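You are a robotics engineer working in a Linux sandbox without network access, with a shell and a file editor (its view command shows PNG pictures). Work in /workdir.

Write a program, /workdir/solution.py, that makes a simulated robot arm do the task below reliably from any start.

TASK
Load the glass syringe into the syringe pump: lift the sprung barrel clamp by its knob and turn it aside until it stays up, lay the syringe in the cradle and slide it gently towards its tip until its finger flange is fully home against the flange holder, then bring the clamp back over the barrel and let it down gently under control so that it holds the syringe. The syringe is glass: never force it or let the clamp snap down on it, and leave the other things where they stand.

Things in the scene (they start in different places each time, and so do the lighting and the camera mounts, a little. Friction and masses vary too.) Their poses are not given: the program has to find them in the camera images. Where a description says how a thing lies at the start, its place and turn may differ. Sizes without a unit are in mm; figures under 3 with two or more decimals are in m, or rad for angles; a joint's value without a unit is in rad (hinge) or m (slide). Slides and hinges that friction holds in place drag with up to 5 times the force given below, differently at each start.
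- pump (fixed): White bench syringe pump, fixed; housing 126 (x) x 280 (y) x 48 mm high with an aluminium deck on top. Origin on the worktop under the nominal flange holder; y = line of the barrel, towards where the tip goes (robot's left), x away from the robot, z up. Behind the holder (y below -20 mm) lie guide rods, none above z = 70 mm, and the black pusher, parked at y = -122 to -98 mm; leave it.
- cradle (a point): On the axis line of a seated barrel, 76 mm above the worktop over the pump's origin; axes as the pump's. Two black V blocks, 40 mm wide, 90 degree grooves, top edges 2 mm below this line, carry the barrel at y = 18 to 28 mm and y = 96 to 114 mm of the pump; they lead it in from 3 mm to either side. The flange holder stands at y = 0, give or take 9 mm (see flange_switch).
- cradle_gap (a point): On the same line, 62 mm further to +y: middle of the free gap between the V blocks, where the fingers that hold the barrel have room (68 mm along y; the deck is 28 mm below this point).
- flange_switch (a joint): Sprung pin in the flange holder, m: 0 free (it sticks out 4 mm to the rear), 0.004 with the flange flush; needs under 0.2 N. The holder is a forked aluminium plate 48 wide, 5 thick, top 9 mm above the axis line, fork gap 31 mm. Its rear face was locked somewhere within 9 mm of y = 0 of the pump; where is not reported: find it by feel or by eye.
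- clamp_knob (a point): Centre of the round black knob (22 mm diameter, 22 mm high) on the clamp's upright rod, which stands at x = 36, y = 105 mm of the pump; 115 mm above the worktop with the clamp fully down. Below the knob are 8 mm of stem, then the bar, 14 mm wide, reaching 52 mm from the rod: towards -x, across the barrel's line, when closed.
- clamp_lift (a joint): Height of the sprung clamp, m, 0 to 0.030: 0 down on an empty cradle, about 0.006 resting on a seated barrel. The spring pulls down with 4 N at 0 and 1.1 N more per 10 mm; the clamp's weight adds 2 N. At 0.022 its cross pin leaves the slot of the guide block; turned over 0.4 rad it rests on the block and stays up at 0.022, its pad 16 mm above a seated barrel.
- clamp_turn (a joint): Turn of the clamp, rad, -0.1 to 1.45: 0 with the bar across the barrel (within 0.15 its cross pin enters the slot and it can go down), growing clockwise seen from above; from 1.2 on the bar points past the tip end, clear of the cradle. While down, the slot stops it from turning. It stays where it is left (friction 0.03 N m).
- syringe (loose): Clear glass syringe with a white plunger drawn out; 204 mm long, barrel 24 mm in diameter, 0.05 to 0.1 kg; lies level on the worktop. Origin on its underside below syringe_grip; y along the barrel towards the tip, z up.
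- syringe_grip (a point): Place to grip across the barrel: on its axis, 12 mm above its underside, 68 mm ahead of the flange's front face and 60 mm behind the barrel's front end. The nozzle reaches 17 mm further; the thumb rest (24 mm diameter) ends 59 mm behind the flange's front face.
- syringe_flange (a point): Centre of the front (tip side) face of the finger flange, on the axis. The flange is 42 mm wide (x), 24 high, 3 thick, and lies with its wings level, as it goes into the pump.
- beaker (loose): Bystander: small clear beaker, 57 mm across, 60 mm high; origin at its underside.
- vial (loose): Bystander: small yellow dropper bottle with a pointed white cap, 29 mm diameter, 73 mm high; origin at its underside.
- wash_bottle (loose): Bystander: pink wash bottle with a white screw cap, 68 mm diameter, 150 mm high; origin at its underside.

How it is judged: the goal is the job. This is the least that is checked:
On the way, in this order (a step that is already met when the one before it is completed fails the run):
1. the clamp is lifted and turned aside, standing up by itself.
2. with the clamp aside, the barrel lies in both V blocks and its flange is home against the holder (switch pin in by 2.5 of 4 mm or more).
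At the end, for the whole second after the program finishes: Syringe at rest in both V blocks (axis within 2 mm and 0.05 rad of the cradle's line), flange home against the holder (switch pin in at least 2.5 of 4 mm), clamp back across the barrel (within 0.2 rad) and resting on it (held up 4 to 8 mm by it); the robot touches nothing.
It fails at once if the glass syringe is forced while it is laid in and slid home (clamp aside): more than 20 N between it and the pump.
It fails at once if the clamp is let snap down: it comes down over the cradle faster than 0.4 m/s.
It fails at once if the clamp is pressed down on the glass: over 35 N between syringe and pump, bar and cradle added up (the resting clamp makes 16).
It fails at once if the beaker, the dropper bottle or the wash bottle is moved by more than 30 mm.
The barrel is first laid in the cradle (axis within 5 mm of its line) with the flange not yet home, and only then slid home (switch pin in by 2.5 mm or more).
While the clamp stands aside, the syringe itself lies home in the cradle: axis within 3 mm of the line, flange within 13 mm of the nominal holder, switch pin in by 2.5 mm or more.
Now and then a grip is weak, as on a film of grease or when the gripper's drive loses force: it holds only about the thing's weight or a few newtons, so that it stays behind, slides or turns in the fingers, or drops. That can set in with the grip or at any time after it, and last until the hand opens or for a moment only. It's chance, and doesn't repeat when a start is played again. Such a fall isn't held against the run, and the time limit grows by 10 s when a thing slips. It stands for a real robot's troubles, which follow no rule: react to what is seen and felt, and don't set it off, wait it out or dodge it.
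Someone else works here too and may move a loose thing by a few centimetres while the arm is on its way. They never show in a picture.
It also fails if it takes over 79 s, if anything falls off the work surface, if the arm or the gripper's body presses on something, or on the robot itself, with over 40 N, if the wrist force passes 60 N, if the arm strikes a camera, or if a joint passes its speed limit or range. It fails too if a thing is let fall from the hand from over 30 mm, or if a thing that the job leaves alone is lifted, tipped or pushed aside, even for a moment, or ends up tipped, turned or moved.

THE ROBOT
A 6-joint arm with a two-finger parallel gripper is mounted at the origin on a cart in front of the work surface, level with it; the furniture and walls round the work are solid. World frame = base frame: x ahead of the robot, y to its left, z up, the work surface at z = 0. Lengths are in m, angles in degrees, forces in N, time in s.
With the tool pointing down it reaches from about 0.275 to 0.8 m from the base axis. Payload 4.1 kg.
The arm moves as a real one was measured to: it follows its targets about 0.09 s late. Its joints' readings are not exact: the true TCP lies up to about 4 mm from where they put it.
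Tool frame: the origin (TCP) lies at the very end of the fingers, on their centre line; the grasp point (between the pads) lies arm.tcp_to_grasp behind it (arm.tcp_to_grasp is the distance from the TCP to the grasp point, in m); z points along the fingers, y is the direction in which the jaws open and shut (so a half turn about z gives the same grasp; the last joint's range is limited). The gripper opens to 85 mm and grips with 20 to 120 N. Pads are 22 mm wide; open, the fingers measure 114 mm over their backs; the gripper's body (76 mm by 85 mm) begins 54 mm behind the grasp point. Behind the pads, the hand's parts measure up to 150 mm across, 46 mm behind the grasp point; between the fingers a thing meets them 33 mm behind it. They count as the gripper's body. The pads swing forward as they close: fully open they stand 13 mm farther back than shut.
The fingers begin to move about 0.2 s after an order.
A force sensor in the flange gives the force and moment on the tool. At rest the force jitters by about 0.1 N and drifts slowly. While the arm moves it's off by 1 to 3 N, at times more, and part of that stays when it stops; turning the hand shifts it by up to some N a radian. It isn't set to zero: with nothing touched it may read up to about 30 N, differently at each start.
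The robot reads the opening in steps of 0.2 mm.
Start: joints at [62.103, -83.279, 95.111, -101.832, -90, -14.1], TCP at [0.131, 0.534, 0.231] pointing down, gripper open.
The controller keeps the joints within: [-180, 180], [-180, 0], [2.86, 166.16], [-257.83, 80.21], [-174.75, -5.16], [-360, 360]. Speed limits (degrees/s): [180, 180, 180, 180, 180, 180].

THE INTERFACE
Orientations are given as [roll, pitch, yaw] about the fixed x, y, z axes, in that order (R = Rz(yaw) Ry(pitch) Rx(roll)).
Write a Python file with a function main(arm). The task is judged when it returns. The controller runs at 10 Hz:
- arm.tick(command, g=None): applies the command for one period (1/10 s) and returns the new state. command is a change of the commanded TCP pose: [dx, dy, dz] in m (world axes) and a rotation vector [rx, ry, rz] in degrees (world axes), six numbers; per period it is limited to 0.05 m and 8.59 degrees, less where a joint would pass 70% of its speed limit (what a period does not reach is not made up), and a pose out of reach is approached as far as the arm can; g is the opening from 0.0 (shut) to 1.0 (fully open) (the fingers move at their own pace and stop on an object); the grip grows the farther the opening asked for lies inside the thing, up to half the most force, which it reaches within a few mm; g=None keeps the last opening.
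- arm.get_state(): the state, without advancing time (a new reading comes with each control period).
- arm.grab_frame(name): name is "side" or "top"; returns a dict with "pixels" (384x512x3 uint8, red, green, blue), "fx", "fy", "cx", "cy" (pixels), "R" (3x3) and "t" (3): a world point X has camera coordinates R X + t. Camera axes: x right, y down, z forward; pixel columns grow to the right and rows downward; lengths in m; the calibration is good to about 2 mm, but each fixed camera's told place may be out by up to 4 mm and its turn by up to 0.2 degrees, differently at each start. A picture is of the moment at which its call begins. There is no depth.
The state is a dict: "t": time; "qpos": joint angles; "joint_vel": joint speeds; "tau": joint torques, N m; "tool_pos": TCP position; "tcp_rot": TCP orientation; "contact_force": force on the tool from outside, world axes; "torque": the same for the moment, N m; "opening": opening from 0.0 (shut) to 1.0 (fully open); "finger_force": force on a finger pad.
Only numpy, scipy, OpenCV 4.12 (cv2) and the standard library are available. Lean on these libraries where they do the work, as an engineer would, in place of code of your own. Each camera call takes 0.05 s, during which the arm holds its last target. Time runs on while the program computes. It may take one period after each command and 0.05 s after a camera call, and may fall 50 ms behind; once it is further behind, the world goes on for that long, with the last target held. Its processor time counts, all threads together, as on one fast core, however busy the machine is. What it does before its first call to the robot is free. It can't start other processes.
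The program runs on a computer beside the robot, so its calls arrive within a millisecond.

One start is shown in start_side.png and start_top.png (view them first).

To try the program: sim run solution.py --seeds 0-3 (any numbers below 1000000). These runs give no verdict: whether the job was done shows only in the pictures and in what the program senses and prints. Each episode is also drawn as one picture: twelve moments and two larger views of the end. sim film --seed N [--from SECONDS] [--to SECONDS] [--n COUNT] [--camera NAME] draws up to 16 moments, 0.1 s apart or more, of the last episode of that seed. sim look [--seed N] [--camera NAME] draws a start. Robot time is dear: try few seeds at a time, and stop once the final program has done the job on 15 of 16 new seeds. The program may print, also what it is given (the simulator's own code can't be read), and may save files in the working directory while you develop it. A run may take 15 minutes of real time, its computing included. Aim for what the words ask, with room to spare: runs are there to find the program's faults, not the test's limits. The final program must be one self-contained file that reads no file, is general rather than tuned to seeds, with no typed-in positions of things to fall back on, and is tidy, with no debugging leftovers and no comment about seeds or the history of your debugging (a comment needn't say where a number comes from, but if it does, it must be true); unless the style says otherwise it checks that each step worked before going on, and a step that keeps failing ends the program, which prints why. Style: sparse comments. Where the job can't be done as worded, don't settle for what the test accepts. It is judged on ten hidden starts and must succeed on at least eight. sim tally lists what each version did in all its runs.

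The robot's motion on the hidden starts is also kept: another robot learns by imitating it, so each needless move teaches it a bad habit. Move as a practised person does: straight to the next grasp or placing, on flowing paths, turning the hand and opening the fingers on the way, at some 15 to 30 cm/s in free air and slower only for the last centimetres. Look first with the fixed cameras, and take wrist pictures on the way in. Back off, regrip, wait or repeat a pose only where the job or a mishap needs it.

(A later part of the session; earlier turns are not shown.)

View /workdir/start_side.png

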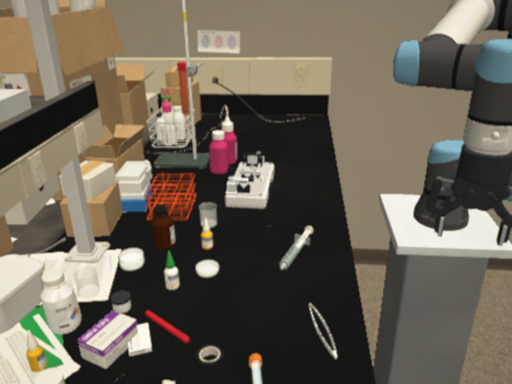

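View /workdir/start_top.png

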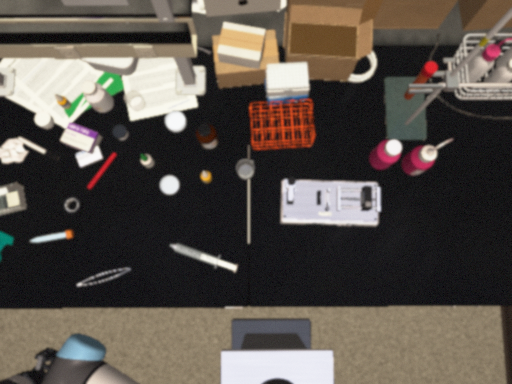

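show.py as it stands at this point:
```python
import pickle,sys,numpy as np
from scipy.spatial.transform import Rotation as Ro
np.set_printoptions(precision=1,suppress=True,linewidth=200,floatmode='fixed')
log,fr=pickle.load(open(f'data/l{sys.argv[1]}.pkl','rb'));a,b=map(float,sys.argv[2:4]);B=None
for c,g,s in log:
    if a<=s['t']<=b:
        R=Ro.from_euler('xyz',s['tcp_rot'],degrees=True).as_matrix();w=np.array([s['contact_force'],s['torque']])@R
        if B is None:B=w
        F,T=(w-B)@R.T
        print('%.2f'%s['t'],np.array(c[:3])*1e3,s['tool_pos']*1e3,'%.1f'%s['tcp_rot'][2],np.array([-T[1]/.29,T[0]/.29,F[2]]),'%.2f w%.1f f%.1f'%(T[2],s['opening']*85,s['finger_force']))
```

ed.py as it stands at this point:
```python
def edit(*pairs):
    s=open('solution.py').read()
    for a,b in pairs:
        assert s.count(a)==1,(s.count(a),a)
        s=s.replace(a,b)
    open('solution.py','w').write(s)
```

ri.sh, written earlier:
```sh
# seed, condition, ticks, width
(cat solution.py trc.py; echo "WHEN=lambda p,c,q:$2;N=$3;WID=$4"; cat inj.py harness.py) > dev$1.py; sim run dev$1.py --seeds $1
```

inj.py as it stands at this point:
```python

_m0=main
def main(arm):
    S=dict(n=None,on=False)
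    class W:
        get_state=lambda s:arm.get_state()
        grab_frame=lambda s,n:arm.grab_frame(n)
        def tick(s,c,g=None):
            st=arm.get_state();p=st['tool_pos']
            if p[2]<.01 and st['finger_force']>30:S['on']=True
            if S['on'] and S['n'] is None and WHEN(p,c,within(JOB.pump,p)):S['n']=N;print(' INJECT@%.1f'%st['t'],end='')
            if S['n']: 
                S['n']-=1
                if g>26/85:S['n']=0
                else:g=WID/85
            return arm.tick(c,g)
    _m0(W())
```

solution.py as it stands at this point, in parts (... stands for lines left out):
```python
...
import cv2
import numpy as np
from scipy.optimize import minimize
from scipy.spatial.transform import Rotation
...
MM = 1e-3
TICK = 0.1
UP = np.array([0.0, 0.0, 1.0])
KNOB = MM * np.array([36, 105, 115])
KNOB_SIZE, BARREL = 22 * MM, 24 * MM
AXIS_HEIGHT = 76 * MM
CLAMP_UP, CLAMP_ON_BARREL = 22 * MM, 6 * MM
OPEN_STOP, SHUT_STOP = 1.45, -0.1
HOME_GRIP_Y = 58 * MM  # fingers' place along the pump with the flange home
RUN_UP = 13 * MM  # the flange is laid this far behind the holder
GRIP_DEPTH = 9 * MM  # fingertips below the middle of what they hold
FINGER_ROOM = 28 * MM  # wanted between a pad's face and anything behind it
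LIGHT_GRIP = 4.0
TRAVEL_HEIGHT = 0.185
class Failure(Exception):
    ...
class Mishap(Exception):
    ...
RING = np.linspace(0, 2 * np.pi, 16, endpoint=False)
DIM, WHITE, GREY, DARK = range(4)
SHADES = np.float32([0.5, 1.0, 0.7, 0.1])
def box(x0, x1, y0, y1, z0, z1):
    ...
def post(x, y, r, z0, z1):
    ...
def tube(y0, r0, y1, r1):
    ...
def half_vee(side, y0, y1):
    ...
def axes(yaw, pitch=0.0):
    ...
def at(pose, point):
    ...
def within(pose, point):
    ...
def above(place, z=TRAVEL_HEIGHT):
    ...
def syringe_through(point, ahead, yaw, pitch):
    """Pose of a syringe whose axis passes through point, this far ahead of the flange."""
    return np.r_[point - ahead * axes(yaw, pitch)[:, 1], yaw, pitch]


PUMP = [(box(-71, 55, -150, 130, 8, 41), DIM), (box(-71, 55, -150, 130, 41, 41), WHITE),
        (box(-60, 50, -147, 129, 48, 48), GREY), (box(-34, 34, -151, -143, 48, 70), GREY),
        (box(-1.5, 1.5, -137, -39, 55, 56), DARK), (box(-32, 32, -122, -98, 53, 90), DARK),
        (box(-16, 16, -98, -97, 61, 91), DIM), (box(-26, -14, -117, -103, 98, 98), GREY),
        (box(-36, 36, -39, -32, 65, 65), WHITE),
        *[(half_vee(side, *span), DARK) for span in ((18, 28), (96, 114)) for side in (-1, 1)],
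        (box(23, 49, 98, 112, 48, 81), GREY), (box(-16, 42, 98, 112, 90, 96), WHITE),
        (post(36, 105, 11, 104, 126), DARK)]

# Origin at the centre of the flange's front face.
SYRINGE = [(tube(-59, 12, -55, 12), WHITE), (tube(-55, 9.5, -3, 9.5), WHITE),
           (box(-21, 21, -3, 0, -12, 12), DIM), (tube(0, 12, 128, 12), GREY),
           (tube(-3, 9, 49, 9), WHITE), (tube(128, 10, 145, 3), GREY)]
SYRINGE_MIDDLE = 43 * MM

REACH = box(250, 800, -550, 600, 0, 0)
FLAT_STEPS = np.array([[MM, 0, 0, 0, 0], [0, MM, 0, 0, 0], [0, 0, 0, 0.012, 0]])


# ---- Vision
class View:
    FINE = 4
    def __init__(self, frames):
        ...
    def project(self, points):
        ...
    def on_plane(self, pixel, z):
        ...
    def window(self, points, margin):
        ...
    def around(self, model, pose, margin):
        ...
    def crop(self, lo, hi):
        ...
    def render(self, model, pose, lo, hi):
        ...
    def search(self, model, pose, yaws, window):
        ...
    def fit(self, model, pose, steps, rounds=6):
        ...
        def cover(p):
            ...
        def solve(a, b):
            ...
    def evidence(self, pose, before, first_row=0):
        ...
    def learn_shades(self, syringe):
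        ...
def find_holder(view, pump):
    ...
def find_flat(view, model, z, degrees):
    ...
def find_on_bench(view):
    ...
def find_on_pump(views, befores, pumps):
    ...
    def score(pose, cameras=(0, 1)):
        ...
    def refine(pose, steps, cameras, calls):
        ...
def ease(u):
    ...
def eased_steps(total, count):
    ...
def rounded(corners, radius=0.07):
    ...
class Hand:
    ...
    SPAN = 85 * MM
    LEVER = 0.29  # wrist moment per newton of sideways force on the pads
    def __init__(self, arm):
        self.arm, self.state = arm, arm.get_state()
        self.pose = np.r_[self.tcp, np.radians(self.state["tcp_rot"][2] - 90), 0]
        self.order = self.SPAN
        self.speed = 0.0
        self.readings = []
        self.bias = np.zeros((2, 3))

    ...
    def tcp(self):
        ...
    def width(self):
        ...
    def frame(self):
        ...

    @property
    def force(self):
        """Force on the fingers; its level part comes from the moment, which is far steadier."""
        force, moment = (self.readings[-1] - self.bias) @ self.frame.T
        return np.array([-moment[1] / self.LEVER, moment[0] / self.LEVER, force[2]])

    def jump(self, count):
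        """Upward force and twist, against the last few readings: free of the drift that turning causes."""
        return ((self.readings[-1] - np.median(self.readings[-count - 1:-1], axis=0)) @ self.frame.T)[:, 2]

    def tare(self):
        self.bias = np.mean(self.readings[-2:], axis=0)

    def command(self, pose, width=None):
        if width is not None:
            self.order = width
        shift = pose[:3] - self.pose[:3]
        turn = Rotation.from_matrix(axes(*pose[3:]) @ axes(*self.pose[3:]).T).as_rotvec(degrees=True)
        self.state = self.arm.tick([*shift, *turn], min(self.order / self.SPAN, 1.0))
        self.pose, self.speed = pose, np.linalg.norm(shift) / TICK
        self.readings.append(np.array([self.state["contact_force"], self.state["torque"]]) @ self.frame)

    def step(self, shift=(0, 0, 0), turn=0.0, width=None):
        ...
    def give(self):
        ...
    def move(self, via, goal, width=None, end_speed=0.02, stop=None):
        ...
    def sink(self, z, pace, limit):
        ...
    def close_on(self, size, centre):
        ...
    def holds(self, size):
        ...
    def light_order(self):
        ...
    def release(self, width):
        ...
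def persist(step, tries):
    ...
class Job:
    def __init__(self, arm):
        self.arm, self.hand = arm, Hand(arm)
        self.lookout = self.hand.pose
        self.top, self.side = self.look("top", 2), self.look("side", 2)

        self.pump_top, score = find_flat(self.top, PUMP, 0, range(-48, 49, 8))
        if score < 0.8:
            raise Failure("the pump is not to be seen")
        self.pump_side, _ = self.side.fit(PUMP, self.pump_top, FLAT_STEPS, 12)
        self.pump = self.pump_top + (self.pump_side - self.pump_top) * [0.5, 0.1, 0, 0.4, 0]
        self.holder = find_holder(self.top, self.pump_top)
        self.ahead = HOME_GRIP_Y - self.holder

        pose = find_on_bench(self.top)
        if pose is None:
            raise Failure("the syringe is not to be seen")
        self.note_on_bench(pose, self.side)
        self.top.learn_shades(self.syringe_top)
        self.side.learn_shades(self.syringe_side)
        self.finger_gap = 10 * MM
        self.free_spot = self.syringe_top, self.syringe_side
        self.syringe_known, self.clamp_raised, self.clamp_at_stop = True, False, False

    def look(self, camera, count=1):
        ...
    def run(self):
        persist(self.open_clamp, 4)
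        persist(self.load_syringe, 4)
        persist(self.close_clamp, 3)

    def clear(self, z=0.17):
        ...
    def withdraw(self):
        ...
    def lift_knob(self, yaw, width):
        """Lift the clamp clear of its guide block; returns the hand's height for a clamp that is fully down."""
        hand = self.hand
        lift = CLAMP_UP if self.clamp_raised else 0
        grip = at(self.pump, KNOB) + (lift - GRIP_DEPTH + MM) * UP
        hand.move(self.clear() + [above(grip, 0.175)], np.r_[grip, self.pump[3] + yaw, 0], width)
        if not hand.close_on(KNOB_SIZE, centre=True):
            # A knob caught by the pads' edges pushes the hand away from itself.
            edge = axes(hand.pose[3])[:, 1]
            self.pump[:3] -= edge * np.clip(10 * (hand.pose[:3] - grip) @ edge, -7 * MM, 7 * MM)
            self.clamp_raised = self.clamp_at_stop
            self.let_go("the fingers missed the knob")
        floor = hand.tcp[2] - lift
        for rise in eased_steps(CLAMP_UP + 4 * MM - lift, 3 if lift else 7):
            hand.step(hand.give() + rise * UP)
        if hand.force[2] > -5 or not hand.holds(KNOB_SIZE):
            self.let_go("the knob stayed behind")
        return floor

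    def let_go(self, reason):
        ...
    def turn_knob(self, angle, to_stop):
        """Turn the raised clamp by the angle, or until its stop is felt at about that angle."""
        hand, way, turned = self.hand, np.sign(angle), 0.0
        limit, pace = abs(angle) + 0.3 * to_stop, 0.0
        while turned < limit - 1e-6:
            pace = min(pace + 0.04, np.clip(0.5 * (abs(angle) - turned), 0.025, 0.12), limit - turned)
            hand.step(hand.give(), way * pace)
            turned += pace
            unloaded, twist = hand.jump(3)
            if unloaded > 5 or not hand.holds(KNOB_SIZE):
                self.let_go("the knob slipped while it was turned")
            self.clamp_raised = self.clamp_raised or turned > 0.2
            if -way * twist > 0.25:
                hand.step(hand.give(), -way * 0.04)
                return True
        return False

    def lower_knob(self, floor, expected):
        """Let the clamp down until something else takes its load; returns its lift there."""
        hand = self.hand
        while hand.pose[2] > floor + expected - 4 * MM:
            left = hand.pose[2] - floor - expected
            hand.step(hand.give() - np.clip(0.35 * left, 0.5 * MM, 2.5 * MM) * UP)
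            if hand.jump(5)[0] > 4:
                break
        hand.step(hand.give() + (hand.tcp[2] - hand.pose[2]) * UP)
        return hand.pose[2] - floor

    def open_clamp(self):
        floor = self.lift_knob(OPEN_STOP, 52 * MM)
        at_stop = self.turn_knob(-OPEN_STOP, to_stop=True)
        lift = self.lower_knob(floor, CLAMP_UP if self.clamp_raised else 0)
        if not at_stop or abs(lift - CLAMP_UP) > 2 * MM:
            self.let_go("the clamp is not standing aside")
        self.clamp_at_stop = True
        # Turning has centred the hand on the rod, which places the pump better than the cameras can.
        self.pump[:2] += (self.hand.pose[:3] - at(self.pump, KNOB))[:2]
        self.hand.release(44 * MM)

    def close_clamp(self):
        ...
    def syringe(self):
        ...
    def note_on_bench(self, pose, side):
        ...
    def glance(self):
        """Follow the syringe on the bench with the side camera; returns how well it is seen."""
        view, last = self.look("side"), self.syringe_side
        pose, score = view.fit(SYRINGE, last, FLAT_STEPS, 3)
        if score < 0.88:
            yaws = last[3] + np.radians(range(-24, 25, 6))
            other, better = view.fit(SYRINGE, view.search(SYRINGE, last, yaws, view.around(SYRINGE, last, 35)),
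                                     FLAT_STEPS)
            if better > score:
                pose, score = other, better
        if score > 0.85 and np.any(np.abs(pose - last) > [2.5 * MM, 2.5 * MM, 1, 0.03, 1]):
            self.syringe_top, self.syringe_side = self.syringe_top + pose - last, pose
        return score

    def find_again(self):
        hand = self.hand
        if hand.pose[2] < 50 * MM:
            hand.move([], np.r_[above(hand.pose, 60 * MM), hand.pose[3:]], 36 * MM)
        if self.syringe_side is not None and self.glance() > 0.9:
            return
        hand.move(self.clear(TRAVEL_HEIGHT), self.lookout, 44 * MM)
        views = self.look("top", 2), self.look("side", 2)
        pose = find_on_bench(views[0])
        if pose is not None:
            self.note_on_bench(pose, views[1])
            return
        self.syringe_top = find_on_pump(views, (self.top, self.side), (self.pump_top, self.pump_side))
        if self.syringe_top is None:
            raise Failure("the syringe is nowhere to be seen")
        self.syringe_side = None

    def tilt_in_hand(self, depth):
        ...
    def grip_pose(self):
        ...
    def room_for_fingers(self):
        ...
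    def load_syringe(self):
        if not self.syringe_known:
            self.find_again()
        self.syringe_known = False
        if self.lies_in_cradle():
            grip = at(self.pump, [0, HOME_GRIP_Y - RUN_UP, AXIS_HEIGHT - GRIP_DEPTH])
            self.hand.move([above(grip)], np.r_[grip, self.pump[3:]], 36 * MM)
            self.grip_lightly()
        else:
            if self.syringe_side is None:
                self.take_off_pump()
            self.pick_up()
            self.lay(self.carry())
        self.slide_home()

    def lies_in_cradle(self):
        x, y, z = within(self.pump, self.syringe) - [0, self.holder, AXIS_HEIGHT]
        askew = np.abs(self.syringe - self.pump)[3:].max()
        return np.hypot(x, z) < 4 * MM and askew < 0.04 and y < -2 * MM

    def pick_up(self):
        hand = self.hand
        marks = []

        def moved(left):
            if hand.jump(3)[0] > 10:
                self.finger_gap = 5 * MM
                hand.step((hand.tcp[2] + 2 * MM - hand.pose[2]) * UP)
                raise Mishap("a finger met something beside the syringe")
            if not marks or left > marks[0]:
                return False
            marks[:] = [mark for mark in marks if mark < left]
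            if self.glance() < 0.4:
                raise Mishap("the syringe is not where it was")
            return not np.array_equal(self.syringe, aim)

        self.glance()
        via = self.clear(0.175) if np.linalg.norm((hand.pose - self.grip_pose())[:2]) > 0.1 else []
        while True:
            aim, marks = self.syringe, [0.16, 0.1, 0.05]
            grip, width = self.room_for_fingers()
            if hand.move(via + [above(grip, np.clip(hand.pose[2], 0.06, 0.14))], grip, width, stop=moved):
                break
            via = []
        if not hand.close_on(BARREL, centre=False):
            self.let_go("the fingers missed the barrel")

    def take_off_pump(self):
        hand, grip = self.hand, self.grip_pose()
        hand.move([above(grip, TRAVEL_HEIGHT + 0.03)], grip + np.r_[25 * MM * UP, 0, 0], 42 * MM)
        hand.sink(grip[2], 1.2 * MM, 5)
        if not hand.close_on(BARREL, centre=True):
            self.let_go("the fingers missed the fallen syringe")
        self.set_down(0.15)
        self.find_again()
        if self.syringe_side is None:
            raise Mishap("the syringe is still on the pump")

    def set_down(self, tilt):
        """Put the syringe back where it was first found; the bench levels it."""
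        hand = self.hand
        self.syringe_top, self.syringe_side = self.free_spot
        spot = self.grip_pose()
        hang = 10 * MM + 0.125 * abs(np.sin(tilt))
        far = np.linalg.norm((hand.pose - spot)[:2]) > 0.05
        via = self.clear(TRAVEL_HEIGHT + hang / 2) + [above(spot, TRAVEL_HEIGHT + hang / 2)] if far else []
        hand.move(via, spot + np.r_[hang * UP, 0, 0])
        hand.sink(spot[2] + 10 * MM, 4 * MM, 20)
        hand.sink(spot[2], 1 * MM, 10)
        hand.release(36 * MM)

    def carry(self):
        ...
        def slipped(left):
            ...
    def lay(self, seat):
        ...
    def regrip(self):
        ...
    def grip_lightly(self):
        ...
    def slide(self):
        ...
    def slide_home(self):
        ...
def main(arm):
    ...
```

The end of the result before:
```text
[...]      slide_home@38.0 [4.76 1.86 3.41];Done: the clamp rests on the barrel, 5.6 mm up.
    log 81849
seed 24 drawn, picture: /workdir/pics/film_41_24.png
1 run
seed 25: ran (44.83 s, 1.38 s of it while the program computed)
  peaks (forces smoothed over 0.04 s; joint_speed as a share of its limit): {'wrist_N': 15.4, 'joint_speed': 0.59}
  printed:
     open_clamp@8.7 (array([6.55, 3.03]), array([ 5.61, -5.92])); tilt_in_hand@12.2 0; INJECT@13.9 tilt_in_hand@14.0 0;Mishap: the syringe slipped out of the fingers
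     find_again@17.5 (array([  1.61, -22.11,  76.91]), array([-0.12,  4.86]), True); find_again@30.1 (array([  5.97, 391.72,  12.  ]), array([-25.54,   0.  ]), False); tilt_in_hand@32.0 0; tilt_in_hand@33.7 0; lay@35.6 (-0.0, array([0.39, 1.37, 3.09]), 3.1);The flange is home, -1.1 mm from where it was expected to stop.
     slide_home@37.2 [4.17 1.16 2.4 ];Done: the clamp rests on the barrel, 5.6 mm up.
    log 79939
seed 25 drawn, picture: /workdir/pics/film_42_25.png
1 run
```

```bash
cd /workdir; python3 show.py 81849 21.5 24.6; echo; python3 show.py 81849 27.6 30.9; echo; python3 show.py 86030 16.8 18.7;  python3 show.py 86030 21.4 23.6|cut -c1-90; sim film --seed 24 --from 16.5 --to 17 --n 1 --camera side
```

```text
21.56 [ 10.3 -16.1 -20.0] [ 550.1 -121.9  202.1] 89.9 [-0.0  0.0  0.0] 0.00 w41.9 f0.0
21.66 [  4.1  -6.4 -23.5] [ 558.9 -136.2  182.1] 89.9 [ 0.1 -0.2 -1.0] -0.00 w41.9 f0.0
21.76 [  0.7  -1.1 -20.7] [ 562.6 -142.2  159.6] 89.9 [-0.0 -0.0 -1.9] 0.01 w41.9 f0.0
21.86 [  0.0   0.0 -16.8] [ 563.4 -143.6  139.6] 89.9 [-0.1  0.2 -2.0] 0.02 w41.9 f0.0
21.96 [  0.0   0.0 -12.8] [ 563.5 -143.6  123.5] 89.9 [-0.2  0.1 -1.1] 0.02 w41.9 f0.0
22.06 [ 0.0  0.0 -8.8] [ 563.5 -143.6  111.4] 89.9 [-0.2  0.2 -1.4] 0.02 w41.9 f0.0
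22.16 [ 0.0  0.0 -3.8] [ 563.4 -143.6  103.5] 89.9 [-0.2  0.2 -1.6] 0.01 w41.9 f0.0
22.26 [0.0 0.0 0.0] [ 563.4 -143.6  100.2] 89.9 [-0.2  0.2 -1.9] 0.02 w41.9 f0.0
22.36 [-0.0  0.0 -1.2] [ 563.5 -143.6   99.5] 89.9 [-0.2  0.2 -0.9] 0.02 w41.9 f0.0
22.46 [ 0.0 -0.0 -1.2] [ 563.5 -143.6   98.5] 89.9 [-0.2  0.2 -1.1] 0.00 w41.9 f0.0
22.56 [-0.0 -0.0 -1.2] [ 563.5 -143.7   97.3] 89.9 [-0.2  0.2 -0.8] 0.00 w41.9 f0.0
22.66 [ 0.0  0.0 -1.2] [ 563.5 -143.7   96.1] 89.9 [-0.2  0.2 -1.1] 0.01 w41.9 f0.0
22.76 [ 0.0  0.0 -1.2] [ 563.5 -143.7   94.9] 89.9 [-0.2  0.2 -1.2] 0.02 w41.9 f0.0
22.86 [ 0.0  0.0 -1.2] [ 563.5 -143.6   93.7] 89.9 [-0.2  0.3 -1.3] 0.02 w41.9 f0.0
22.96 [-0.0  0.0 -1.2] [ 563.6 -143.6   92.5] 89.9 [-0.2  0.1 -0.8] 0.02 w41.9 f0.0
23.06 [ 0.0 -0.0 -1.2] [ 563.5 -143.6   91.3] 89.9 [-0.2  0.1 -0.7] 0.01 w41.9 f0.0
23.16 [ 0.0 -0.0 -1.2] [ 563.6 -143.6   90.1] 89.9 [-0.2  0.2 -0.7] 0.01 w41.9 f0.0
23.26 [-0.0 -0.0 -1.2] [ 563.5 -143.6   88.9] 89.9 [-0.2  0.2 -0.9] 0.02 w41.9 f0.0
23.36 [-0.0 -0.0 -1.2] [ 563.5 -143.6   87.7] 89.9 [-0.2  0.2 -1.1] 0.02 w41.9 f0.0
23.46 [-0.0  0.0 -1.2] [ 563.5 -143.6   86.5] 89.9 [-0.2  0.1 -0.8] 0.00 w41.9 f0.0
23.56 [ 0.0 -0.0 -1.2] [ 563.5 -143.6   85.3] 89.9 [-0.2  0.2 -0.7] 0.01 w41.9 f0.0
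23.66 [-0.0 -0.0 -1.2] [ 563.5 -143.6   84.1] 89.9 [-0.2  0.2 -0.6] 0.02 w41.9 f0.0
23.76 [-0.0 -0.0 -1.2] [ 563.5 -143.6   82.9] 89.9 [-0.1  0.2 -0.9] 0.02 w41.9 f0.0
23.86 [ 0.0 -0.0 -1.2] [ 563.5 -143.7   81.7] 89.9 [-0.2  0.2 -0.8] 0.01 w41.9 f0.0
23.96 [ 0.0 -0.0 -1.2] [ 563.5 -143.7   80.5] 89.9 [-0.2  0.2 -1.0] 0.02 w41.9 f0.0
24.06 [-0.0  0.0 -1.2] [ 563.5 -143.7   79.3] 89.9 [-0.2  0.2 -1.0] 0.02 w41.9 f0.0
24.16 [-0.0  0.0 -1.2] [ 563.5 -143.7   78.1] 89.9 [-0.2  0.2 -1.3] 0.01 w41.9 f0.0
24.26 [ 0.0  0.0 -1.2] [ 563.6 -143.6   76.9] 89.9 [-0.2  0.2 -1.1] 0.02 w41.9 f0.0
24.36 [ 0.0  0.0 -1.0] [ 563.5 -143.6   75.7] 89.9 [-0.2  0.2 -1.6] 0.01 w41.9 f0.0
24.46 [0.0 0.0 0.0] [ 563.5 -143.6   75.0] 89.9 [-0.1  0.2 -1.3] 0.01 w41.9 f0.0
24.56 [ 0.0 -0.0  0.0] [ 563.5 -143.6   74.9] 89.9 [-0.2  0.2 -1.1] 0.01 w41.9 f0.0

27.66 [0.0 0.0 0.0] [553.0 160.8  32.0] 87.0 [-0.0  0.0  0.0] 0.00 w21.2 f58.9
27.76 [ 0.0  0.0 -4.0] [553.3 160.9  30.6] 87.0 [ 0.1 -0.0  1.3] -0.01 w21.2 f58.9
27.86 [ 0.0 -0.0 -4.0] [553.3 160.9  27.0] 87.0 [0.1 0.0 1.1] 0.01 w21.2 f58.9
27.96 [ 0.0  0.0 -4.0] [553.2 160.9  23.0] 87.0 [0.0 0.0 0.5] 0.01 w21.2 f58.9
28.06 [ 0.0  0.0 -4.0] [553.2 160.9  19.0] 87.0 [-0.0 -0.0  0.8] -0.01 w21.2 f58.9
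28.16 [ 0.0 -0.0 -2.7] [553.2 160.9  15.3] 87.0 [-2.5 -0.5 11.6] 0.01 w21.2 f60.2
28.26 [0.0 0.0 0.0] [554.1 160.8  14.6] 87.0 [-6.4 -1.5 26.1] 0.05 w21.2 f61.4
28.36 [-0.2 -0.1 -1.0] [554.4 160.8  14.5] 87.0 [-7.6 -1.7 31.3] 0.05 w21.2 f61.9
28.46 [0.0 0.0 0.0] [554.5 160.8  14.3] 87.0 [-8.5 -2.0 35.4] -0.02 w21.2 f62.3
28.56 [0.0 0.0 0.0] [554.5 160.8  14.3] 87.0 [-8.3 -2.0 35.0] -0.02 w21.2 f62.3
28.66 [0.0 0.0 0.0] [555.0 160.8  14.1] 87.0 [ 3.2 -0.4 22.8] 0.08 w23.2 f13.3
28.76 [0.0 0.0 0.0] [553.2 160.8  12.3] 87.0 [-0.1  0.0  0.8] 0.01 w27.1 f0.0
28.86 [0.0 0.0 6.0] [552.9 160.8  13.5] 87.0 [0.0 0.0 0.4] 0.01 w36.0 f0.0
28.96 [ 0.0  0.0 12.0] [552.9 160.8  20.4] 87.0 [0.0 0.1 0.3] 0.02 w36.0 f0.0
29.06 [ 0.0  0.0 14.0] [553.0 160.8  32.3] 87.0 [0.0 0.1 0.7] 0.01 w36.0 f0.0
29.16 [ 0.0  0.0 10.0] [553.2 160.8  45.1] 87.0 [0.0 0.1 1.4] 0.01 w36.0 f0.0
29.26 [0.0 0.0 6.0] [553.3 160.8  54.6] 87.0 [0.0 0.1 1.3] 0.01 w36.0 f0.0
29.46 [  0.2   0.0 -11.9] [553.5 160.9  57.0] 87.0 [0.0 0.0 2.2] 0.01 w36.0 f0.0
29.61 [  0.0   0.0 -17.4] [553.6 160.9  43.8] 87.0 [0.1 0.1 2.1] 0.00 w41.9 f0.0
29.71 [  0.0   0.0 -13.4] [553.4 160.9  29.0] 87.0 [0.0 0.0 0.8] 0.01 w44.0 f0.0
29.81 [ 0.0  0.0 -9.4] [553.2 160.8  16.2] 87.0 [ 0.0 -0.0  0.8] 0.00 w44.0 f0.0
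29.91 [ 0.0  0.0 -4.8] [553.1 160.8   7.5] 87.0 [-0.0 -0.0  0.8] 0.01 w44.0 f0.0
30.01 [0.0 0.0 0.0] [553.0 160.8   3.4] 87.0 [0.0 0.0 0.8] 0.00 w44.0 f0.0
30.11 [0.0 0.0 0.0] [553.2 160.8   2.9] 87.0 [0.0 0.0 1.2] 0.01 w44.0 f0.0
30.21 [0.0 0.0 0.0] [553.3 160.9   3.0] 87.0 [ 0.0 -0.0  1.4] 0.01 w36.9 f0.0
30.31 [ 0.0 -0.0  0.0] [553.3 160.9   3.0] 87.0 [0.2 0.0 1.4] 0.01 w30.1 f0.1
30.41 [0.0 0.0 0.0] [553.4 160.9   3.1] 87.0 [-0.2 -0.0  2.8] 0.02 w23.2 f13.4
30.51 [-0.0 -0.0  0.0] [553.5 160.9   3.3] 87.0 [-0.4 -0.1  5.2] 0.01 w21.7 f58.6
30.61 [0.0 0.0 6.0] [553.1 160.9   4.5] 87.0 [-0.1  0.1 -0.8] -0.04 w21.7 f58.9
30.71 [ 0.0  0.0 12.0] [553.0 160.8  11.4] 87.0 [ 0.0  0.1 -0.7] 0.02 w23.2 f17.0
30.81 [ 0.0  0.0 18.0] [553.1 160.8  24.3] 87.0 [ 0.0  0.1 -0.5] 0.00 w23.5 f10.0

16.83 [ 17.0 -13.8 -17.2] [438.5 284.2 140.3] 97.1 [-0.0  0.0  0.0] 0.00 w44.0 f0.0
16.93 [ 10.4  -8.5 -24.3] [452.5 272.9 122.9] 98.0 [ 0.5 -0.5 -0.2] -0.02 w44.0 f0.0
17.03 [  3.6  -2.9 -26.2] [461.6 265.3  98.8] 98.5 [ 0.6 -0.6 -1.3] -0.01 w44.0 f0.0
17.18 [  0.1  -0.1 -22.6] [465.2 262.1  71.4] 98.6 [ 0.4 -0.3  0.4] -0.01 w44.0 f0.0
17.28 [  0.0   0.0 -18.6] [465.3 262.0  51.6] 98.7 [ 0.3 -0.4 -1.5] -0.02 w44.0 f0.0
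17.43 [  0.0   0.0 -14.6] [465.2 262.0  32.1] 98.7 [ 0.4 -0.4 -0.5] -0.02 w44.0 f0.0
17.53 [  0.0   0.0 -10.6] [465.2 261.9  19.6] 98.7 [ 0.3 -0.4 -1.9] -0.01 w44.0 f0.0
17.63 [ 0.0  0.0 -6.6] [465.0 261.9   9.6] 98.7 [ 0.3 -0.4 -1.7] -0.02 w44.0 f0.0
17.73 [ 0.0  0.0 -0.7] [464.9 261.9   4.2] 98.7 [ 0.2 -0.4 -1.9] -0.01 w44.0 f0.0
17.83 [0.0 0.0 0.0] [465.0 261.9   3.0] 98.7 [ 0.3 -0.4 -1.1] -0.01 w44.0 f0.0
17.93 [0.0 0.0 0.0] [465.1 261.9   3.0] 98.7 [ 0.3 -0.4 -1.7] -0.01 w44.0 f0.0
18.03 [0.0 0.0 0.0] [465.1 261.9   3.0] 98.7 [ 0.3 -0.3 -1.4] -0.01 w36.9 f0.0
18.13 [0.0 0.0 0.0] [465.1 261.9   3.0] 98.7 [ 0.3 -0.3 -1.2] 0.00 w30.1 f0.0
18.23 [0.0 0.0 0.0] [465.1 262.0   3.0] 98.7 [ 0.2 -0.3 -1.0] -0.02 w23.2 f14.6
18.33 [-0.0  0.0  0.0] [465.2 262.0   3.1] 98.7 [-0.2 -0.6  0.8] -0.01 w22.1 f58.5
18.43 [0.0 0.0 6.0] [464.9 261.9   4.5] 98.7 [ 0.3 -0.4 -3.3] -0.01 w22.1 f58.6
18.53 [ 0.0  0.0 12.0] [464.9 261.9  11.4] 98.7 [ 0.3 -0.4 -3.3] -0.01 w22.1 f58.6
18.63 [ 0.0  0.0 18.0] [464.9 261.9  24.3] 98.7 [ 0.4 -0.4 -3.8] -0.02 w22.1 f58.6
21.43 [-0.0  0.0 -1.5] [ 545.1 -111.0   73.5] 80.0 [-0.0  0.0  0.0] 0.00 w23.7 f4.8
21.53 [-0.0 -0.0 -1.2] [ 545.1 -111.0   72.1] 80.0 [0.0 0.0 0.1] 0.00 w23.7 f4.5
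21.63 [ 0.0  0.0 -0.8] [ 545.1 -111.0   71.0] 80.0 [ 0.0 -0.0 -0.1] 0.01 w23.7 f4.2
21.73 [-0.0 -0.0 -0.6] [ 545.1 -111.0   70.2] 80.0 [0.0 0.0 0.1] 0.00 w23.7 f3.9
21.83 [-0.0  0.0 -0.4] [ 545.1 -111.0   69.6] 80.0 [ 0.0 -0.0 -0.4] 0.01 w23.7 f3.7
21.93 [ 0.0 -0.0 -0.3] [ 545.1 -111.0   69.2] 80.0 [ 0.1 -0.0 -0.3] 0.00 w23.7 f3.7
22.03 [ 0.0 -0.0 -0.3] [ 545.1 -111.0   68.9] 80.0 [ 0.1 -0.0 -0.4] 0.01 w23.7 f3.7
22.13 [ 0.0 -0.0 -0.3] [ 545.1 -111.0   68.6] 80.0 [ 0.1 -0.0 -0.4] 0.02 w23.7 f3.7
22.23 [ 0.0 -0.0 -0.3] [ 545.1 -111.0   68.3] 80.0 [ 0.0  0.0 -0.2] 0.01 w23.7 f3.7
22.33 [ 0.0 -0.0 -0.3] [ 545.1 -111.0   68.0] 80.0 [ 0.1 -0.0 -0.6] 0.00 w23.7 f3.7
22.43 [ 0.0 -0.0 -0.3] [ 545.1 -111.0   67.7] 80.0 [ 0.1  0.0 -0.5] 0.01 w23.7 f3.7
22.53 [ 0.0 -0.0 -0.3] [ 545.1 -111.0   67.4] 80.0 [ 0.0 -0.0 -0.4] 0.00 w23.7 f3.7
22.63 [ 0.0 -0.0 -0.3] [ 545.1 -111.0   67.1] 80.0 [ 0.0  0.0 -0.5] 0.01 w23.7 f3.7
22.73 [ 0.0  0.0 -0.3] [ 545.1 -111.0   66.8] 80.0 [ 0.1  0.0 -0.6] 0.02 w23.7 f3.7
22.83 [ 0.0 -0.0 -0.3] [ 545.1 -111.0   66.5] 80.0 [ 0.1 -0.0 -0.2] 0.01 w23.7 f3.7
22.93 [ 0.0 -0.0 -0.3] [ 545.1 -111.0   66.2] 80.0 [ 0.0 -0.0 -0.4] 0.01 w23.7 f3.7
23.03 [ 0.0 -0.0 -0.3] [ 545.1 -111.0   65.9] 80.0 [-0.0  0.0 -0.4] 0.01 w23.7 f3.9
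23.13 [-0.0  0.0 -0.3] [ 545.1 -111.0   65.6] 80.0 [-0.1  0.0 -0.3] 0.01 w23.7 f4.0
23.23 [-0.0  0.0 -0.3] [ 545.1 -111.0   65.3] 80.0 [-0.2  0.0 -0.1] 0.02 w23.7 f4.1
23.33 [0.0 0.0 1.9] [ 545.0 -110.9   65.5] 80.0 [-0.1  0.2 -0.3] 0.02 w23.7 f4.1
23.43 [0.0 0.0 0.0] [ 545.1 -111.0   66.7] 80.0 [ 0.1 -0.0 -0.4] -0.01 w23.7 f4.0
23.53 [0.0 0.0 0.0] [ 545.2 -111.0   67.0] 80.0 [ 0.1  0.0 -0.4] 0.01 w23.7 f4.0
picture: /workdir/pics/part_1_24.png
```

```bash
cd /workdir; python3 - <<'E'
import pickle,glob,numpy as np,cv2
from solution import View
log,fr=pickle.load(open('data/l81849.pkl','rb'))
for c,g,s in log:
    if 30.4<s['t']<31.6:print('%.2f'%s['t'],round(g*85,1),np.round(s['tool_pos']*1e3,1),round(s['opening']*85,1),round(s['finger_force'],1))
for f in glob.glob('data/l*.pkl'):
    log,_=pickle.load(open(f,'rb'));o=[]
    for i in range(3,len(log)):
        s=log[i][2]
        if all(log[j][1] and log[j][1]*85<17.5 for j in range(i-3,i+1)):
            k=(round(s['opening']*85,1),int(s['finger_force']>50))
            if not o or o[-1][1:]!=k:o.append((round(s['t'],1),*k))
    print(f,[x for x in o if x[1]!=19.8])
log,fr=pickle.load(open('data/l86030.pkl','rb'));row=[]
for i,n,f in fr[4:]:
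    s=log[i-1][2]
    if n=='side' and s['t']>11:
        p=s['tool_pos'] if s['finger_force']>30 else np.array([.465,.26,.01])
        u,v=View([f]).project(p).astype(int)
        row.append(cv2.resize(f['pixels'][v-40:v+40,u-35:u+35,::-1],None,fx=4,fy=4,interpolation=cv2.INTER_CUBIC))
cv2.imwrite('pics/r.png',np.hstack(row[:3]+row[-3:]))
E
```

View /workdir/pics/r.png

```text
30.41 17.0 [553.4 160.9   3.1] 23.2 13.4
30.51 17.0 [553.5 160.9   3.3] 21.7 58.6
30.61 17.0 [553.1 160.9   4.5] 21.7 58.9
30.71 17.0 [553.  160.8  11.4] 23.2 17.0
30.81 17.0 [553.1 160.8  24.3] 23.5 10.0
30.91 17.0 [553.2 160.8  43.3] 20.7 0.0
31.01 17.0 [553.4 160.9  67.7] 17.1 0.0
31.21 44.0 [554.3 161.   84.9] 17.1 0.0
31.36 44.0 [553.6 160.9  61.4] 22.8 0.0
31.51 44.0 [553.4 160.9  41.4] 43.5 0.0
data/l43625.pkl [(11.2, 21.7, 1)]
data/l73530.pkl [(11.3, 21.7, 1)]
data/l76877.pkl [(11.4, 21.7, 1)]
data/l40111.pkl [(12.2, 21.7, 1)]
data/l79064.pkl [(11.6, 21.7, 1)]
data/l79939.pkl [(11.8, 21.7, 1), (25.6, 21.4, 1), (31.6, 21.7, 1)]
data/l48971.pkl [(12.5, 21.7, 1)]
data/l48188.pkl [(12.3, 21.7, 1)]
data/l93354.pkl [(12.3, 21.7, 1)]
data/l85934.pkl [(12.3, 21.7, 1)]
data/l22652.pkl [(12.9, 21.7, 1)]
data/l48914.pkl [(11.3, 21.7, 1)]
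data/l37716.pkl [(12.1, 21.7, 1)]
data/l58414.pkl [(11.3, 21.7, 1)]
data/l82488.pkl [(12.2, 21.7, 1)]
data/l88855.pkl [(12.1, 21.7, 1)]
data/l86030.pkl [(11.6, 21.7, 1), (18.4, 22.1, 1)]
data/l29424.pkl [(12.3, 21.7, 1)]
data/l19938.pkl [(10.8, 21.7, 1), (13.1, 17.1, 0), (24.4, 21.7, 1)]
data/l13384.pkl [(12.4, 21.7, 1)]
data/l32209.pkl [(10.9, 21.7, 1)]
data/l34211.pkl [(13.8, 21.7, 1)]
data/l81849.pkl [(11.2, 21.7, 1), (25.4, 21.2, 1), (30.6, 21.7, 1), (30.7, 23.2, 0), (30.8, 23.5, 0), (30.9, 20.7, 0), (31.0, 17.1, 0), (32.5, 21.7, 1)]
data/l23519.pkl [(13.0, 21.7, 1)]
data/l45748.pkl [(11.3, 21.7, 1)]
```

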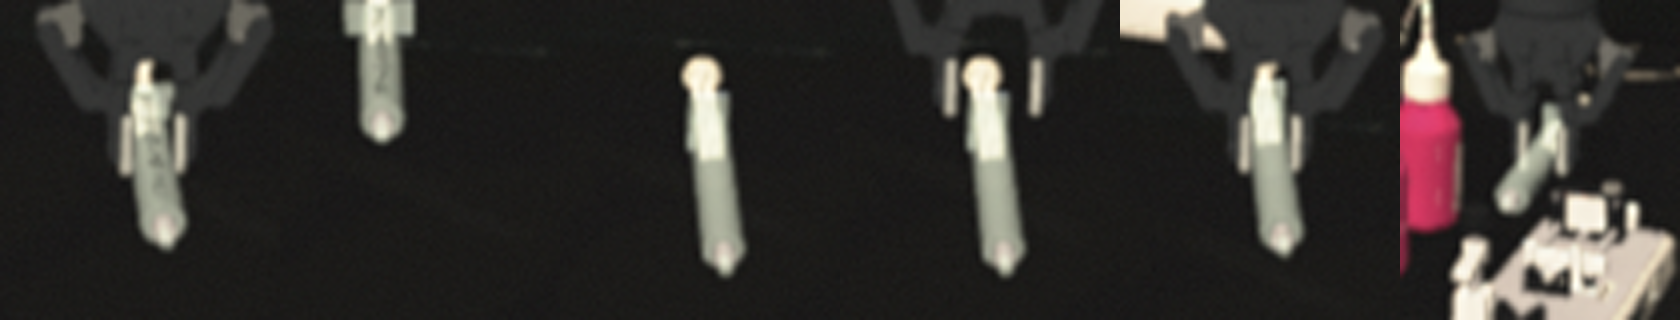

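```bash
cd /workdir; python3 - <<'E'
from ed import edit
edit(("SYRINGE_MIDDLE = 43","SYRINGE_ON_EDGE = [(part[:, ::-1], surface) for part, surface in SYRINGE]\nSYRINGE_MIDDLE = 43"),
("        self.speed = 0.0\n","        self.speed = self.lean = 0.0\n"),
("def command(self, pose, width=None):","def command(self, pose, width=None, lean=0.0):"),
('''        turn = Rotation.from_matrix(axes(*pose[3:]) @ axes(*self.pose[3:]).T).as_rotvec(degrees=True)
''','''        old, new = Rotation.from_euler("ZXY", [[*self.pose[3:], self.lean], [*pose[3:], lean]])
        turn = (new * old.inv()).as_rotvec(degrees=True)
'''),
("self.pose, self.speed = pose, np","self.pose, self.lean, self.speed = pose, lean, np"),
('''        self.syringe_known, self.clamp_raised, self.clamp_at_stop = True, False, False
''','''        self.handled = self.on_edge = self.clamp_raised = self.clamp_at_stop = False
'''),
('''        if not self.syringe_known:
            self.find_again()
        self.syringe_known = False
''','''        if self.handled:
            self.find_again()
        self.handled = True
'''),
('''        self.finger_gap = 10 * MM
''','''        self.finger_gap = 10 * MM
        self.may_have_rolled = False
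'''),
('''self.syringe_top + pose - last, pose
''','''self.syringe_top + pose - last, pose
        if score > 0.85 and self.may_have_rolled:
            self.on_edge = view.fit(SYRINGE_ON_EDGE, pose - [0, 0, 0, 0, 0.07], FLAT_STEPS)[1] > score
'''),
('''        if hand.pose[2] < 50 * MM:
            hand.move([], np.r_[above(hand.pose, 60 * MM), hand.pose[3:]], 36 * MM)
''','''        self.may_have_rolled = True
        hand.step(width=36 * MM)
        if hand.pose[2] < 50 * MM:
            hand.move([], np.r_[above(hand.pose, 60 * MM), hand.pose[3:]])
'''),
('''        askew = np.abs(self.syringe - self.pump)[3:].max()
        return np.hypot(x, z) < 4 * MM and askew < 0.04 and y < -2 * MM
''','''        yaw, pitch = np.abs(self.syringe - self.pump)[3:]
        return np.hypot(x, z) < 5 * MM and yaw < 0.04 and pitch < 0.12 and -20 * MM < y < -2 * MM
'''),
('''            self.let_go("the fingers missed the barrel")
''','''            self.let_go("the fingers missed the barrel")
        if self.on_edge:
            self.roll_level()
            raise Mishap("the syringe lay with its wings upright")

    def roll_level(self):
        """Lean the hand until the flange is past its tipping point, and let it settle."""
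        hand, start = self.hand, self.hand.pose
        outwards = np.sign(axes(start[3])[:, 0] @ start[:3])
        lean = 0.75 * (outwards if np.linalg.norm(start[:2]) < 0.52 else -outwards)
        shares = ease(np.linspace(0.1, 1, 16))
        for u in shares:
            hand.command(start + np.r_[24 * MM * np.sin(u * abs(lean)) * UP, 0, 0], lean=u * lean)
        low = hand.pose
        for _ in range(5):
            hand.command(low, 32 * MM, lean)
        for u in shares:
            hand.command(low + np.r_[60 * MM * u * -hand.frame[:, 2], 0, 0], lean=lean * (1 - u))
'''),
("        hand.sink(grip[2], 1.2 * MM, 5)","        hand.sink(grip[2] - 4 * MM, 1.2 * MM, 5)"),
("grip + np.r_[25 * MM * UP, 0, 0], 42","grip + np.r_[20 * MM * UP, 0, 0], 42"),
('''        hand.move(via, spot + np.r_[hang * UP, 0, 0])
        hand.sink(spot[2] + 10 * MM, 4 * MM, 20)
        hand.sink(spot[2], 1 * MM, 10)
''','''        hand.step()
        hand.move(via, spot + np.r_[hang * UP, 0, 0])
        hand.order = hand.light_order()
        hand.sink(spot[2] + 1 * MM, 3 * MM, 15)
'''),
)
E
cat > t5.py <<'E'
from solution import *
import pickle,glob
for k in glob.glob('data/l*.pkl'):
    log,fr=pickle.load(open(k,'rb'));o=[]
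    for n,c,f in fr[4:]:
        s=log[n-1][2]
        if c=='side' and s['opening']>.4 and .025<s['tool_pos'][2]<.09:
            v=View([f]);p=syringe_through(above(s['tool_pos'],.012),.058,np.radians(s['tcp_rot'][2]-90),0)
            p,a=v.fit(SYRINGE,p,FLAT_STEPS,15);o.append('%.3f/%+.3f'%(a,v.fit(SYRINGE_ON_EDGE,p-[0,0,0,0,.07],FLAT_STEPS)[1]-a))
    print(k,*o)
E
OPENBLAS_NUM_THREADS=1 python3 t5.py; bash ri.sh 23 'p[2]>.1' 1 23.95; bash ri.sh 24 'c[2]<0 and .05<p[2]<.12 and q[1]<.1' 4 26
```

```text
data/l43625.pkl 0.920/-0.065 0.856/-0.067 0.894/-0.070
data/l73530.pkl 0.959/-0.083
data/l76877.pkl 0.971/-0.084
data/l40111.pkl 0.938/-0.064 0.877/-0.083
data/l79064.pkl 0.945/-0.017
data/l79939.pkl 0.918/-0.011 0.922/-0.019 0.922/-0.022 0.918/-0.015 0.908/-0.017
data/l48971.pkl 0.951/-0.066 0.950/-0.081
data/l48188.pkl 0.963/-0.076
data/l93354.pkl 0.955/-0.073 0.949/-0.060
data/l85934.pkl 0.953/-0.051
data/l22652.pkl 0.945/-0.046
data/l48914.pkl 0.907/-0.045 0.767/-0.024
data/l37716.pkl 0.970/-0.075
data/l58414.pkl 0.931/-0.053
data/l82488.pkl 0.961/-0.078 0.958/-0.074
data/l88855.pkl 0.947/-0.094
data/l86030.pkl 0.918/-0.098 0.846/+0.086
data/l29424.pkl 0.965/-0.075
data/l19938.pkl 0.955/-0.083 0.660/-0.203 0.935/-0.010
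data/l13384.pkl 0.914/-0.098 0.915/-0.075
data/l32209.pkl 0.948/-0.071
data/l34211.pkl 0.950/-0.033 0.948/-0.039 0.949/-0.039 0.949/-0.039
data/l81849.pkl 0.965/-0.075 0.946/-0.064 0.943/-0.058 0.944/-0.055
data/l23519.pkl 0.950/-0.070
data/l45748.pkl 0.964/-0.082
seed 23: ran (38.19 s, 0.39 s of it while the program computed)
  peaks (forces smoothed over 0.04 s; joint_speed as a share of its limit): {'wrist_N': 8.99, 'joint_speed': 0.53}; upsets: ['syringe was moved 27 mm at 1.6 s']
  printed:
     open_clamp@8.1 (array([2.76, 1.34]), array([ 0.51, -7.35])); tilt_in_hand@11.9 0; INJECT@12.1Mishap: the syringe slipped out of the fingers
     find_again@14.9 (array([-131.88,  364.79,   12.  ]), array([18.72,  0.  ]), False);Mishap: the syringe lay with its wings upright
     find_again@22.3 (array([-104.28,  373.95,   12.  ]), array([20.27,  0.  ]), False); tilt_in_hand@24.4 0; tilt_in_hand@26.0 0; lay@28.3 (-0.9, array([0.54, 2.37, 3.55]), 3.9);The flange is home, +3.1 mm from where it was expected to stop.
     slide_home@30.6 [3.87 1.96 2.86];Done: the clamp rests on the barrel, 5.6 mm up.
    log 86030
seed 23 drawn, picture: /workdir/pics/film_43_23.png
1 run
seed 24: ran (32.62 s, 1.47 s of it while the program computed)
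  peaks (forces smoothed over 0.04 s; joint_speed as a share of its limit): {'wrist_N': 12.27, 'joint_speed': 0.56}; upsets: ['syringe was moved 35 mm at 2.3 s']
  printed:
     open_clamp@8.4 (array([ 3.99, -4.32]), array([3.46, 0.73])); tilt_in_hand@11.5 0; tilt_in_hand@12.8 0; INJECT@13.2Mishap: the syringe slipped out of the fingers
     find_again@17.4 (array([  0.03, -11.  ,  79.5 ]), array([-0.26,  4.87]), True);The flange is home, +0.1 mm from where it was expected to stop.
     slide_home@25.0 [6.07 0.73 2.57];Done: the clamp rests on the barrel, 5.6 mm up.
    log 81849
seed 24 drawn, picture: /workdir/pics/film_44_24.png
1 run
```

```bash
cd /workdir; python3 - <<'E'
from ed import edit
edit(('''        if score > 0.85 and self.may_have_rolled:
            self.on_edge = view.fit(SYRINGE_ON_EDGE, pose - [0, 0, 0, 0, 0.07], FLAT_STEPS)[1] > score
''','''        if self.may_have_rolled:
            _, edge_score = view.fit(SYRINGE_ON_EDGE, pose - [0, 0, 0, 0, 0.07], FLAT_STEPS)
            if max(score, edge_score) > 0.85:
                self.on_edge = edge_score > score + 0.01
'''),
("            self.roll_level()\n","            self.roll_level()\n            self.on_edge = False\n"),
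('''            unloaded, twist = hand.jump(3)
            if unloaded > 5 or not hand.holds(KNOB_SIZE):''','''            if not hand.holds(KNOB_SIZE):'''),
('''            if -way * twist > 0.25:''','''            # Turning centres the hand on the rod, which places the pump better than the cameras can.
            self.pump[:2] += (hand.pose[:3] - at(self.pump, KNOB))[:2]
            if -way * hand.jump()[1] > 0.25:'''),
('''        # Turning has centred the hand on the rod, which places the pump better than the cameras can.
        self.pump[:2] += (self.hand.pose[:3] - at(self.pump, KNOB))[:2]
''',''),
("def jump(self, count):","def jump(self):"),("[-count - 1:-1]","[-4:-1]"),("hand.jump(3)[0] > 10","hand.jump()[0] > 10"),
("hand.force[2] > -5 or","hand.force[2] > -3.5 or"),
('''        while hand.pose[2] > floor + expected - 4 * MM:
''','''        loads = []
        for _ in range(80):
            loads.append(hand.force[2])
'''),
('''            if hand.jump(5)[0] > 4:
                break
        hand.step(hand.give() + (hand.tcp[2] - hand.pose[2]) * UP)
''','''            if hand.force[2] > np.median(loads[-9:]) + 4:
                hand.step(hand.give() + min(hand.tcp[2] - hand.pose[2], 1 * MM) * UP)
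                if hand.force[2] > np.median(loads[-9:]) + 3:
                    break
            if left < -4 * MM:
                break
'''),
("persist(self.load_syringe, 4)","persist(self.load_syringe, 5)"),
)
E
cat > inj2.py <<'E'

_r=Job.room_for_fingers
def r(s):
    p,w=_r(s)
    if not s.may_have_rolled: p[4]=PITCH;p[2]+=abs(PITCH)*.011
    return p,w
Job.room_for_fingers=r
E
cat > inj3.py <<'E'

_m0=main
def main(arm):
    S=dict(n=0,k=0)
    C=[lambda s,c:c[2]>.001, lambda s,c:c[5]<-1 and s['tcp_rot'][2]<125, lambda s,c:c[5]>5 and s['t']>25 and s['tcp_rot'][2]>110]
    class W:
        get_state=lambda s:arm.get_state()
        grab_frame=lambda s,n:arm.grab_frame(n)
        def tick(s,c,g=None):
            st=arm.get_state()
            if S['k']<3 and not S['n'] and g*85<15.5 and C[S['k']](st,c):S['k']+=1;S['n']=1;print(' INJECT@%.1f'%st['t'],end='')
            if S['n']:
                if g*85>16:S['n']=0
                else:g=21.75/85
            return arm.tick(c,g)
    _m0(W())
E
for a in "26 -0.4" "27 -0.14"; do set -- $a; (cat solution.py trc.py; echo PITCH=$2; cat inj2.py harness.py)>dev.py; sim run dev.py --seeds $1; done
cat solution.py trc.py inj3.py harness.py > dev.py; sim run dev.py --seeds 28; bash ri.sh 29 'q[1]<.17' 4 26
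```

```text
seed 26: ran (38.34 s, 0.39 s of it while the program computed)
  peaks (forces smoothed over 0.04 s; joint_speed as a share of its limit): {'wrist_N': 12.72, 'joint_speed': 0.63}
  printed:
     open_clamp@8.2 (array([ 7.81, -4.05]), array([0.39, 1.8 ])); tilt_in_hand@11.9 0; tilt_in_hand@13.6 24;Mishap: the syringe turned in the fingers
     find_again@21.6 (array([-83.73, 408.18,  12.  ]), array([-23.51,   0.  ]), False); tilt_in_hand@25.4 0; tilt_in_hand@27.2 0; lay@29.0 (-0.1, array([1.06, 1.99, 3.75]), 4.0);The flange is home, +0.1 mm from where it was expected to stop.
     slide_home@30.8 [3.97 1.99 3.47];Done: the clamp rests on the barrel, 5.8 mm up.
    log 64059
seed 26 drawn, picture: /workdir/pics/film_45_26.png
1 run
seed 27: ran (25.64 s, 0.29 s of it while the program computed)
  peaks (forces smoothed over 0.04 s; joint_speed as a share of its limit): {'wrist_N': 9.7, 'joint_speed': 0.57}; upsets: ['syringe was moved 32 mm at 9.3 s']
  printed:
     open_clamp@8.1 (array([0.24, 0.42]), array([ 7.94, -1.12])); tilt_in_hand@12.0 0; tilt_in_hand@14.1 9; lay@16.3 (-0.9, array([0.45, 2.25, 2.68]), 3.9);The flange is home, -0.4 mm from where it was expected to stop.
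     slide_home@18.0 [5.79 1.69 1.66];Done: the clamp rests on the barrel, 5.6 mm up.
    log 56608
seed 27 drawn, picture: /workdir/pics/film_46_27.png
1 run
seed 28: ran (40.63 s, 0.33 s of it while the program computed)
  peaks (forces smoothed over 0.04 s; joint_speed as a share of its limit): {'wrist_N': 13.77, 'joint_speed': 0.5}
  printed:
     INJECT@5.1Mishap: the knob stayed behind
     INJECT@9.6Mishap: the clamp is not standing aside
     open_clamp@19.0 (array([ 2.8 , -7.12]), array([ 5.96, -2.7 ])); tilt_in_hand@22.6 0; tilt_in_hand@24.3 0; lay@26.0 (0.4, array([0.72, 2.38, 5.  ]), 4.0);The flange is home, +0.7 mm from where it was expected to stop.
     slide_home@27.9 [7.25 1.88 3.13]; INJECT@30.9Mishap: the clamp did not enter its slot
    Done: the clamp rests on the barrel, 5.7 mm up.
    log 92539
seed 28 drawn, picture: /workdir/pics/film_47_28.png
1 run
seed 29: ran (63.28 s, 1.43 s of it while the program computed)
  peaks (forces smoothed over 0.04 s; joint_speed as a share of its limit): {'wrist_N': 13.69, 'joint_speed': 0.62}
  printed:
     open_clamp@8.3 (array([ 6.57, -0.5 ]), array([  3.01, -13.57])); tilt_in_hand@11.8 0; INJECT@13.3 tilt_in_hand@13.5 0;Mishap: the syringe slipped out of the fingers
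     find_again@16.8 (array([  5.1 , -20.73,  80.06]), array([12.07,  5.78]), True); find_again@31.6 (array([-12.82, 389.29,  12.  ]), array([-15.09,   0.  ]), False);Mishap: the syringe lay with its wings upright
     find_again@38.9 (array([-12.82, 389.29,  12.  ]), array([-15.09,   0.  ]), False);Mishap: the syringe lay with its wings upright
     find_again@46.5 (array([ 13.64, 379.25,  12.  ]), array([-14.68,   0.  ]), False); tilt_in_hand@50.6 0; tilt_in_hand@52.2 0; lay@53.9 (0.9, array([0.83, 2.1 , 3.74]), 4.0);The flange is home, +0.1 mm from where it was expected to stop.
     slide_home@55.7 [6.76 2.1  3.15];Done: the clamp rests on the barrel, 5.6 mm up.
    log 67130
seed 29 drawn, picture: /workdir/pics/film_48_29.png
1 run
```

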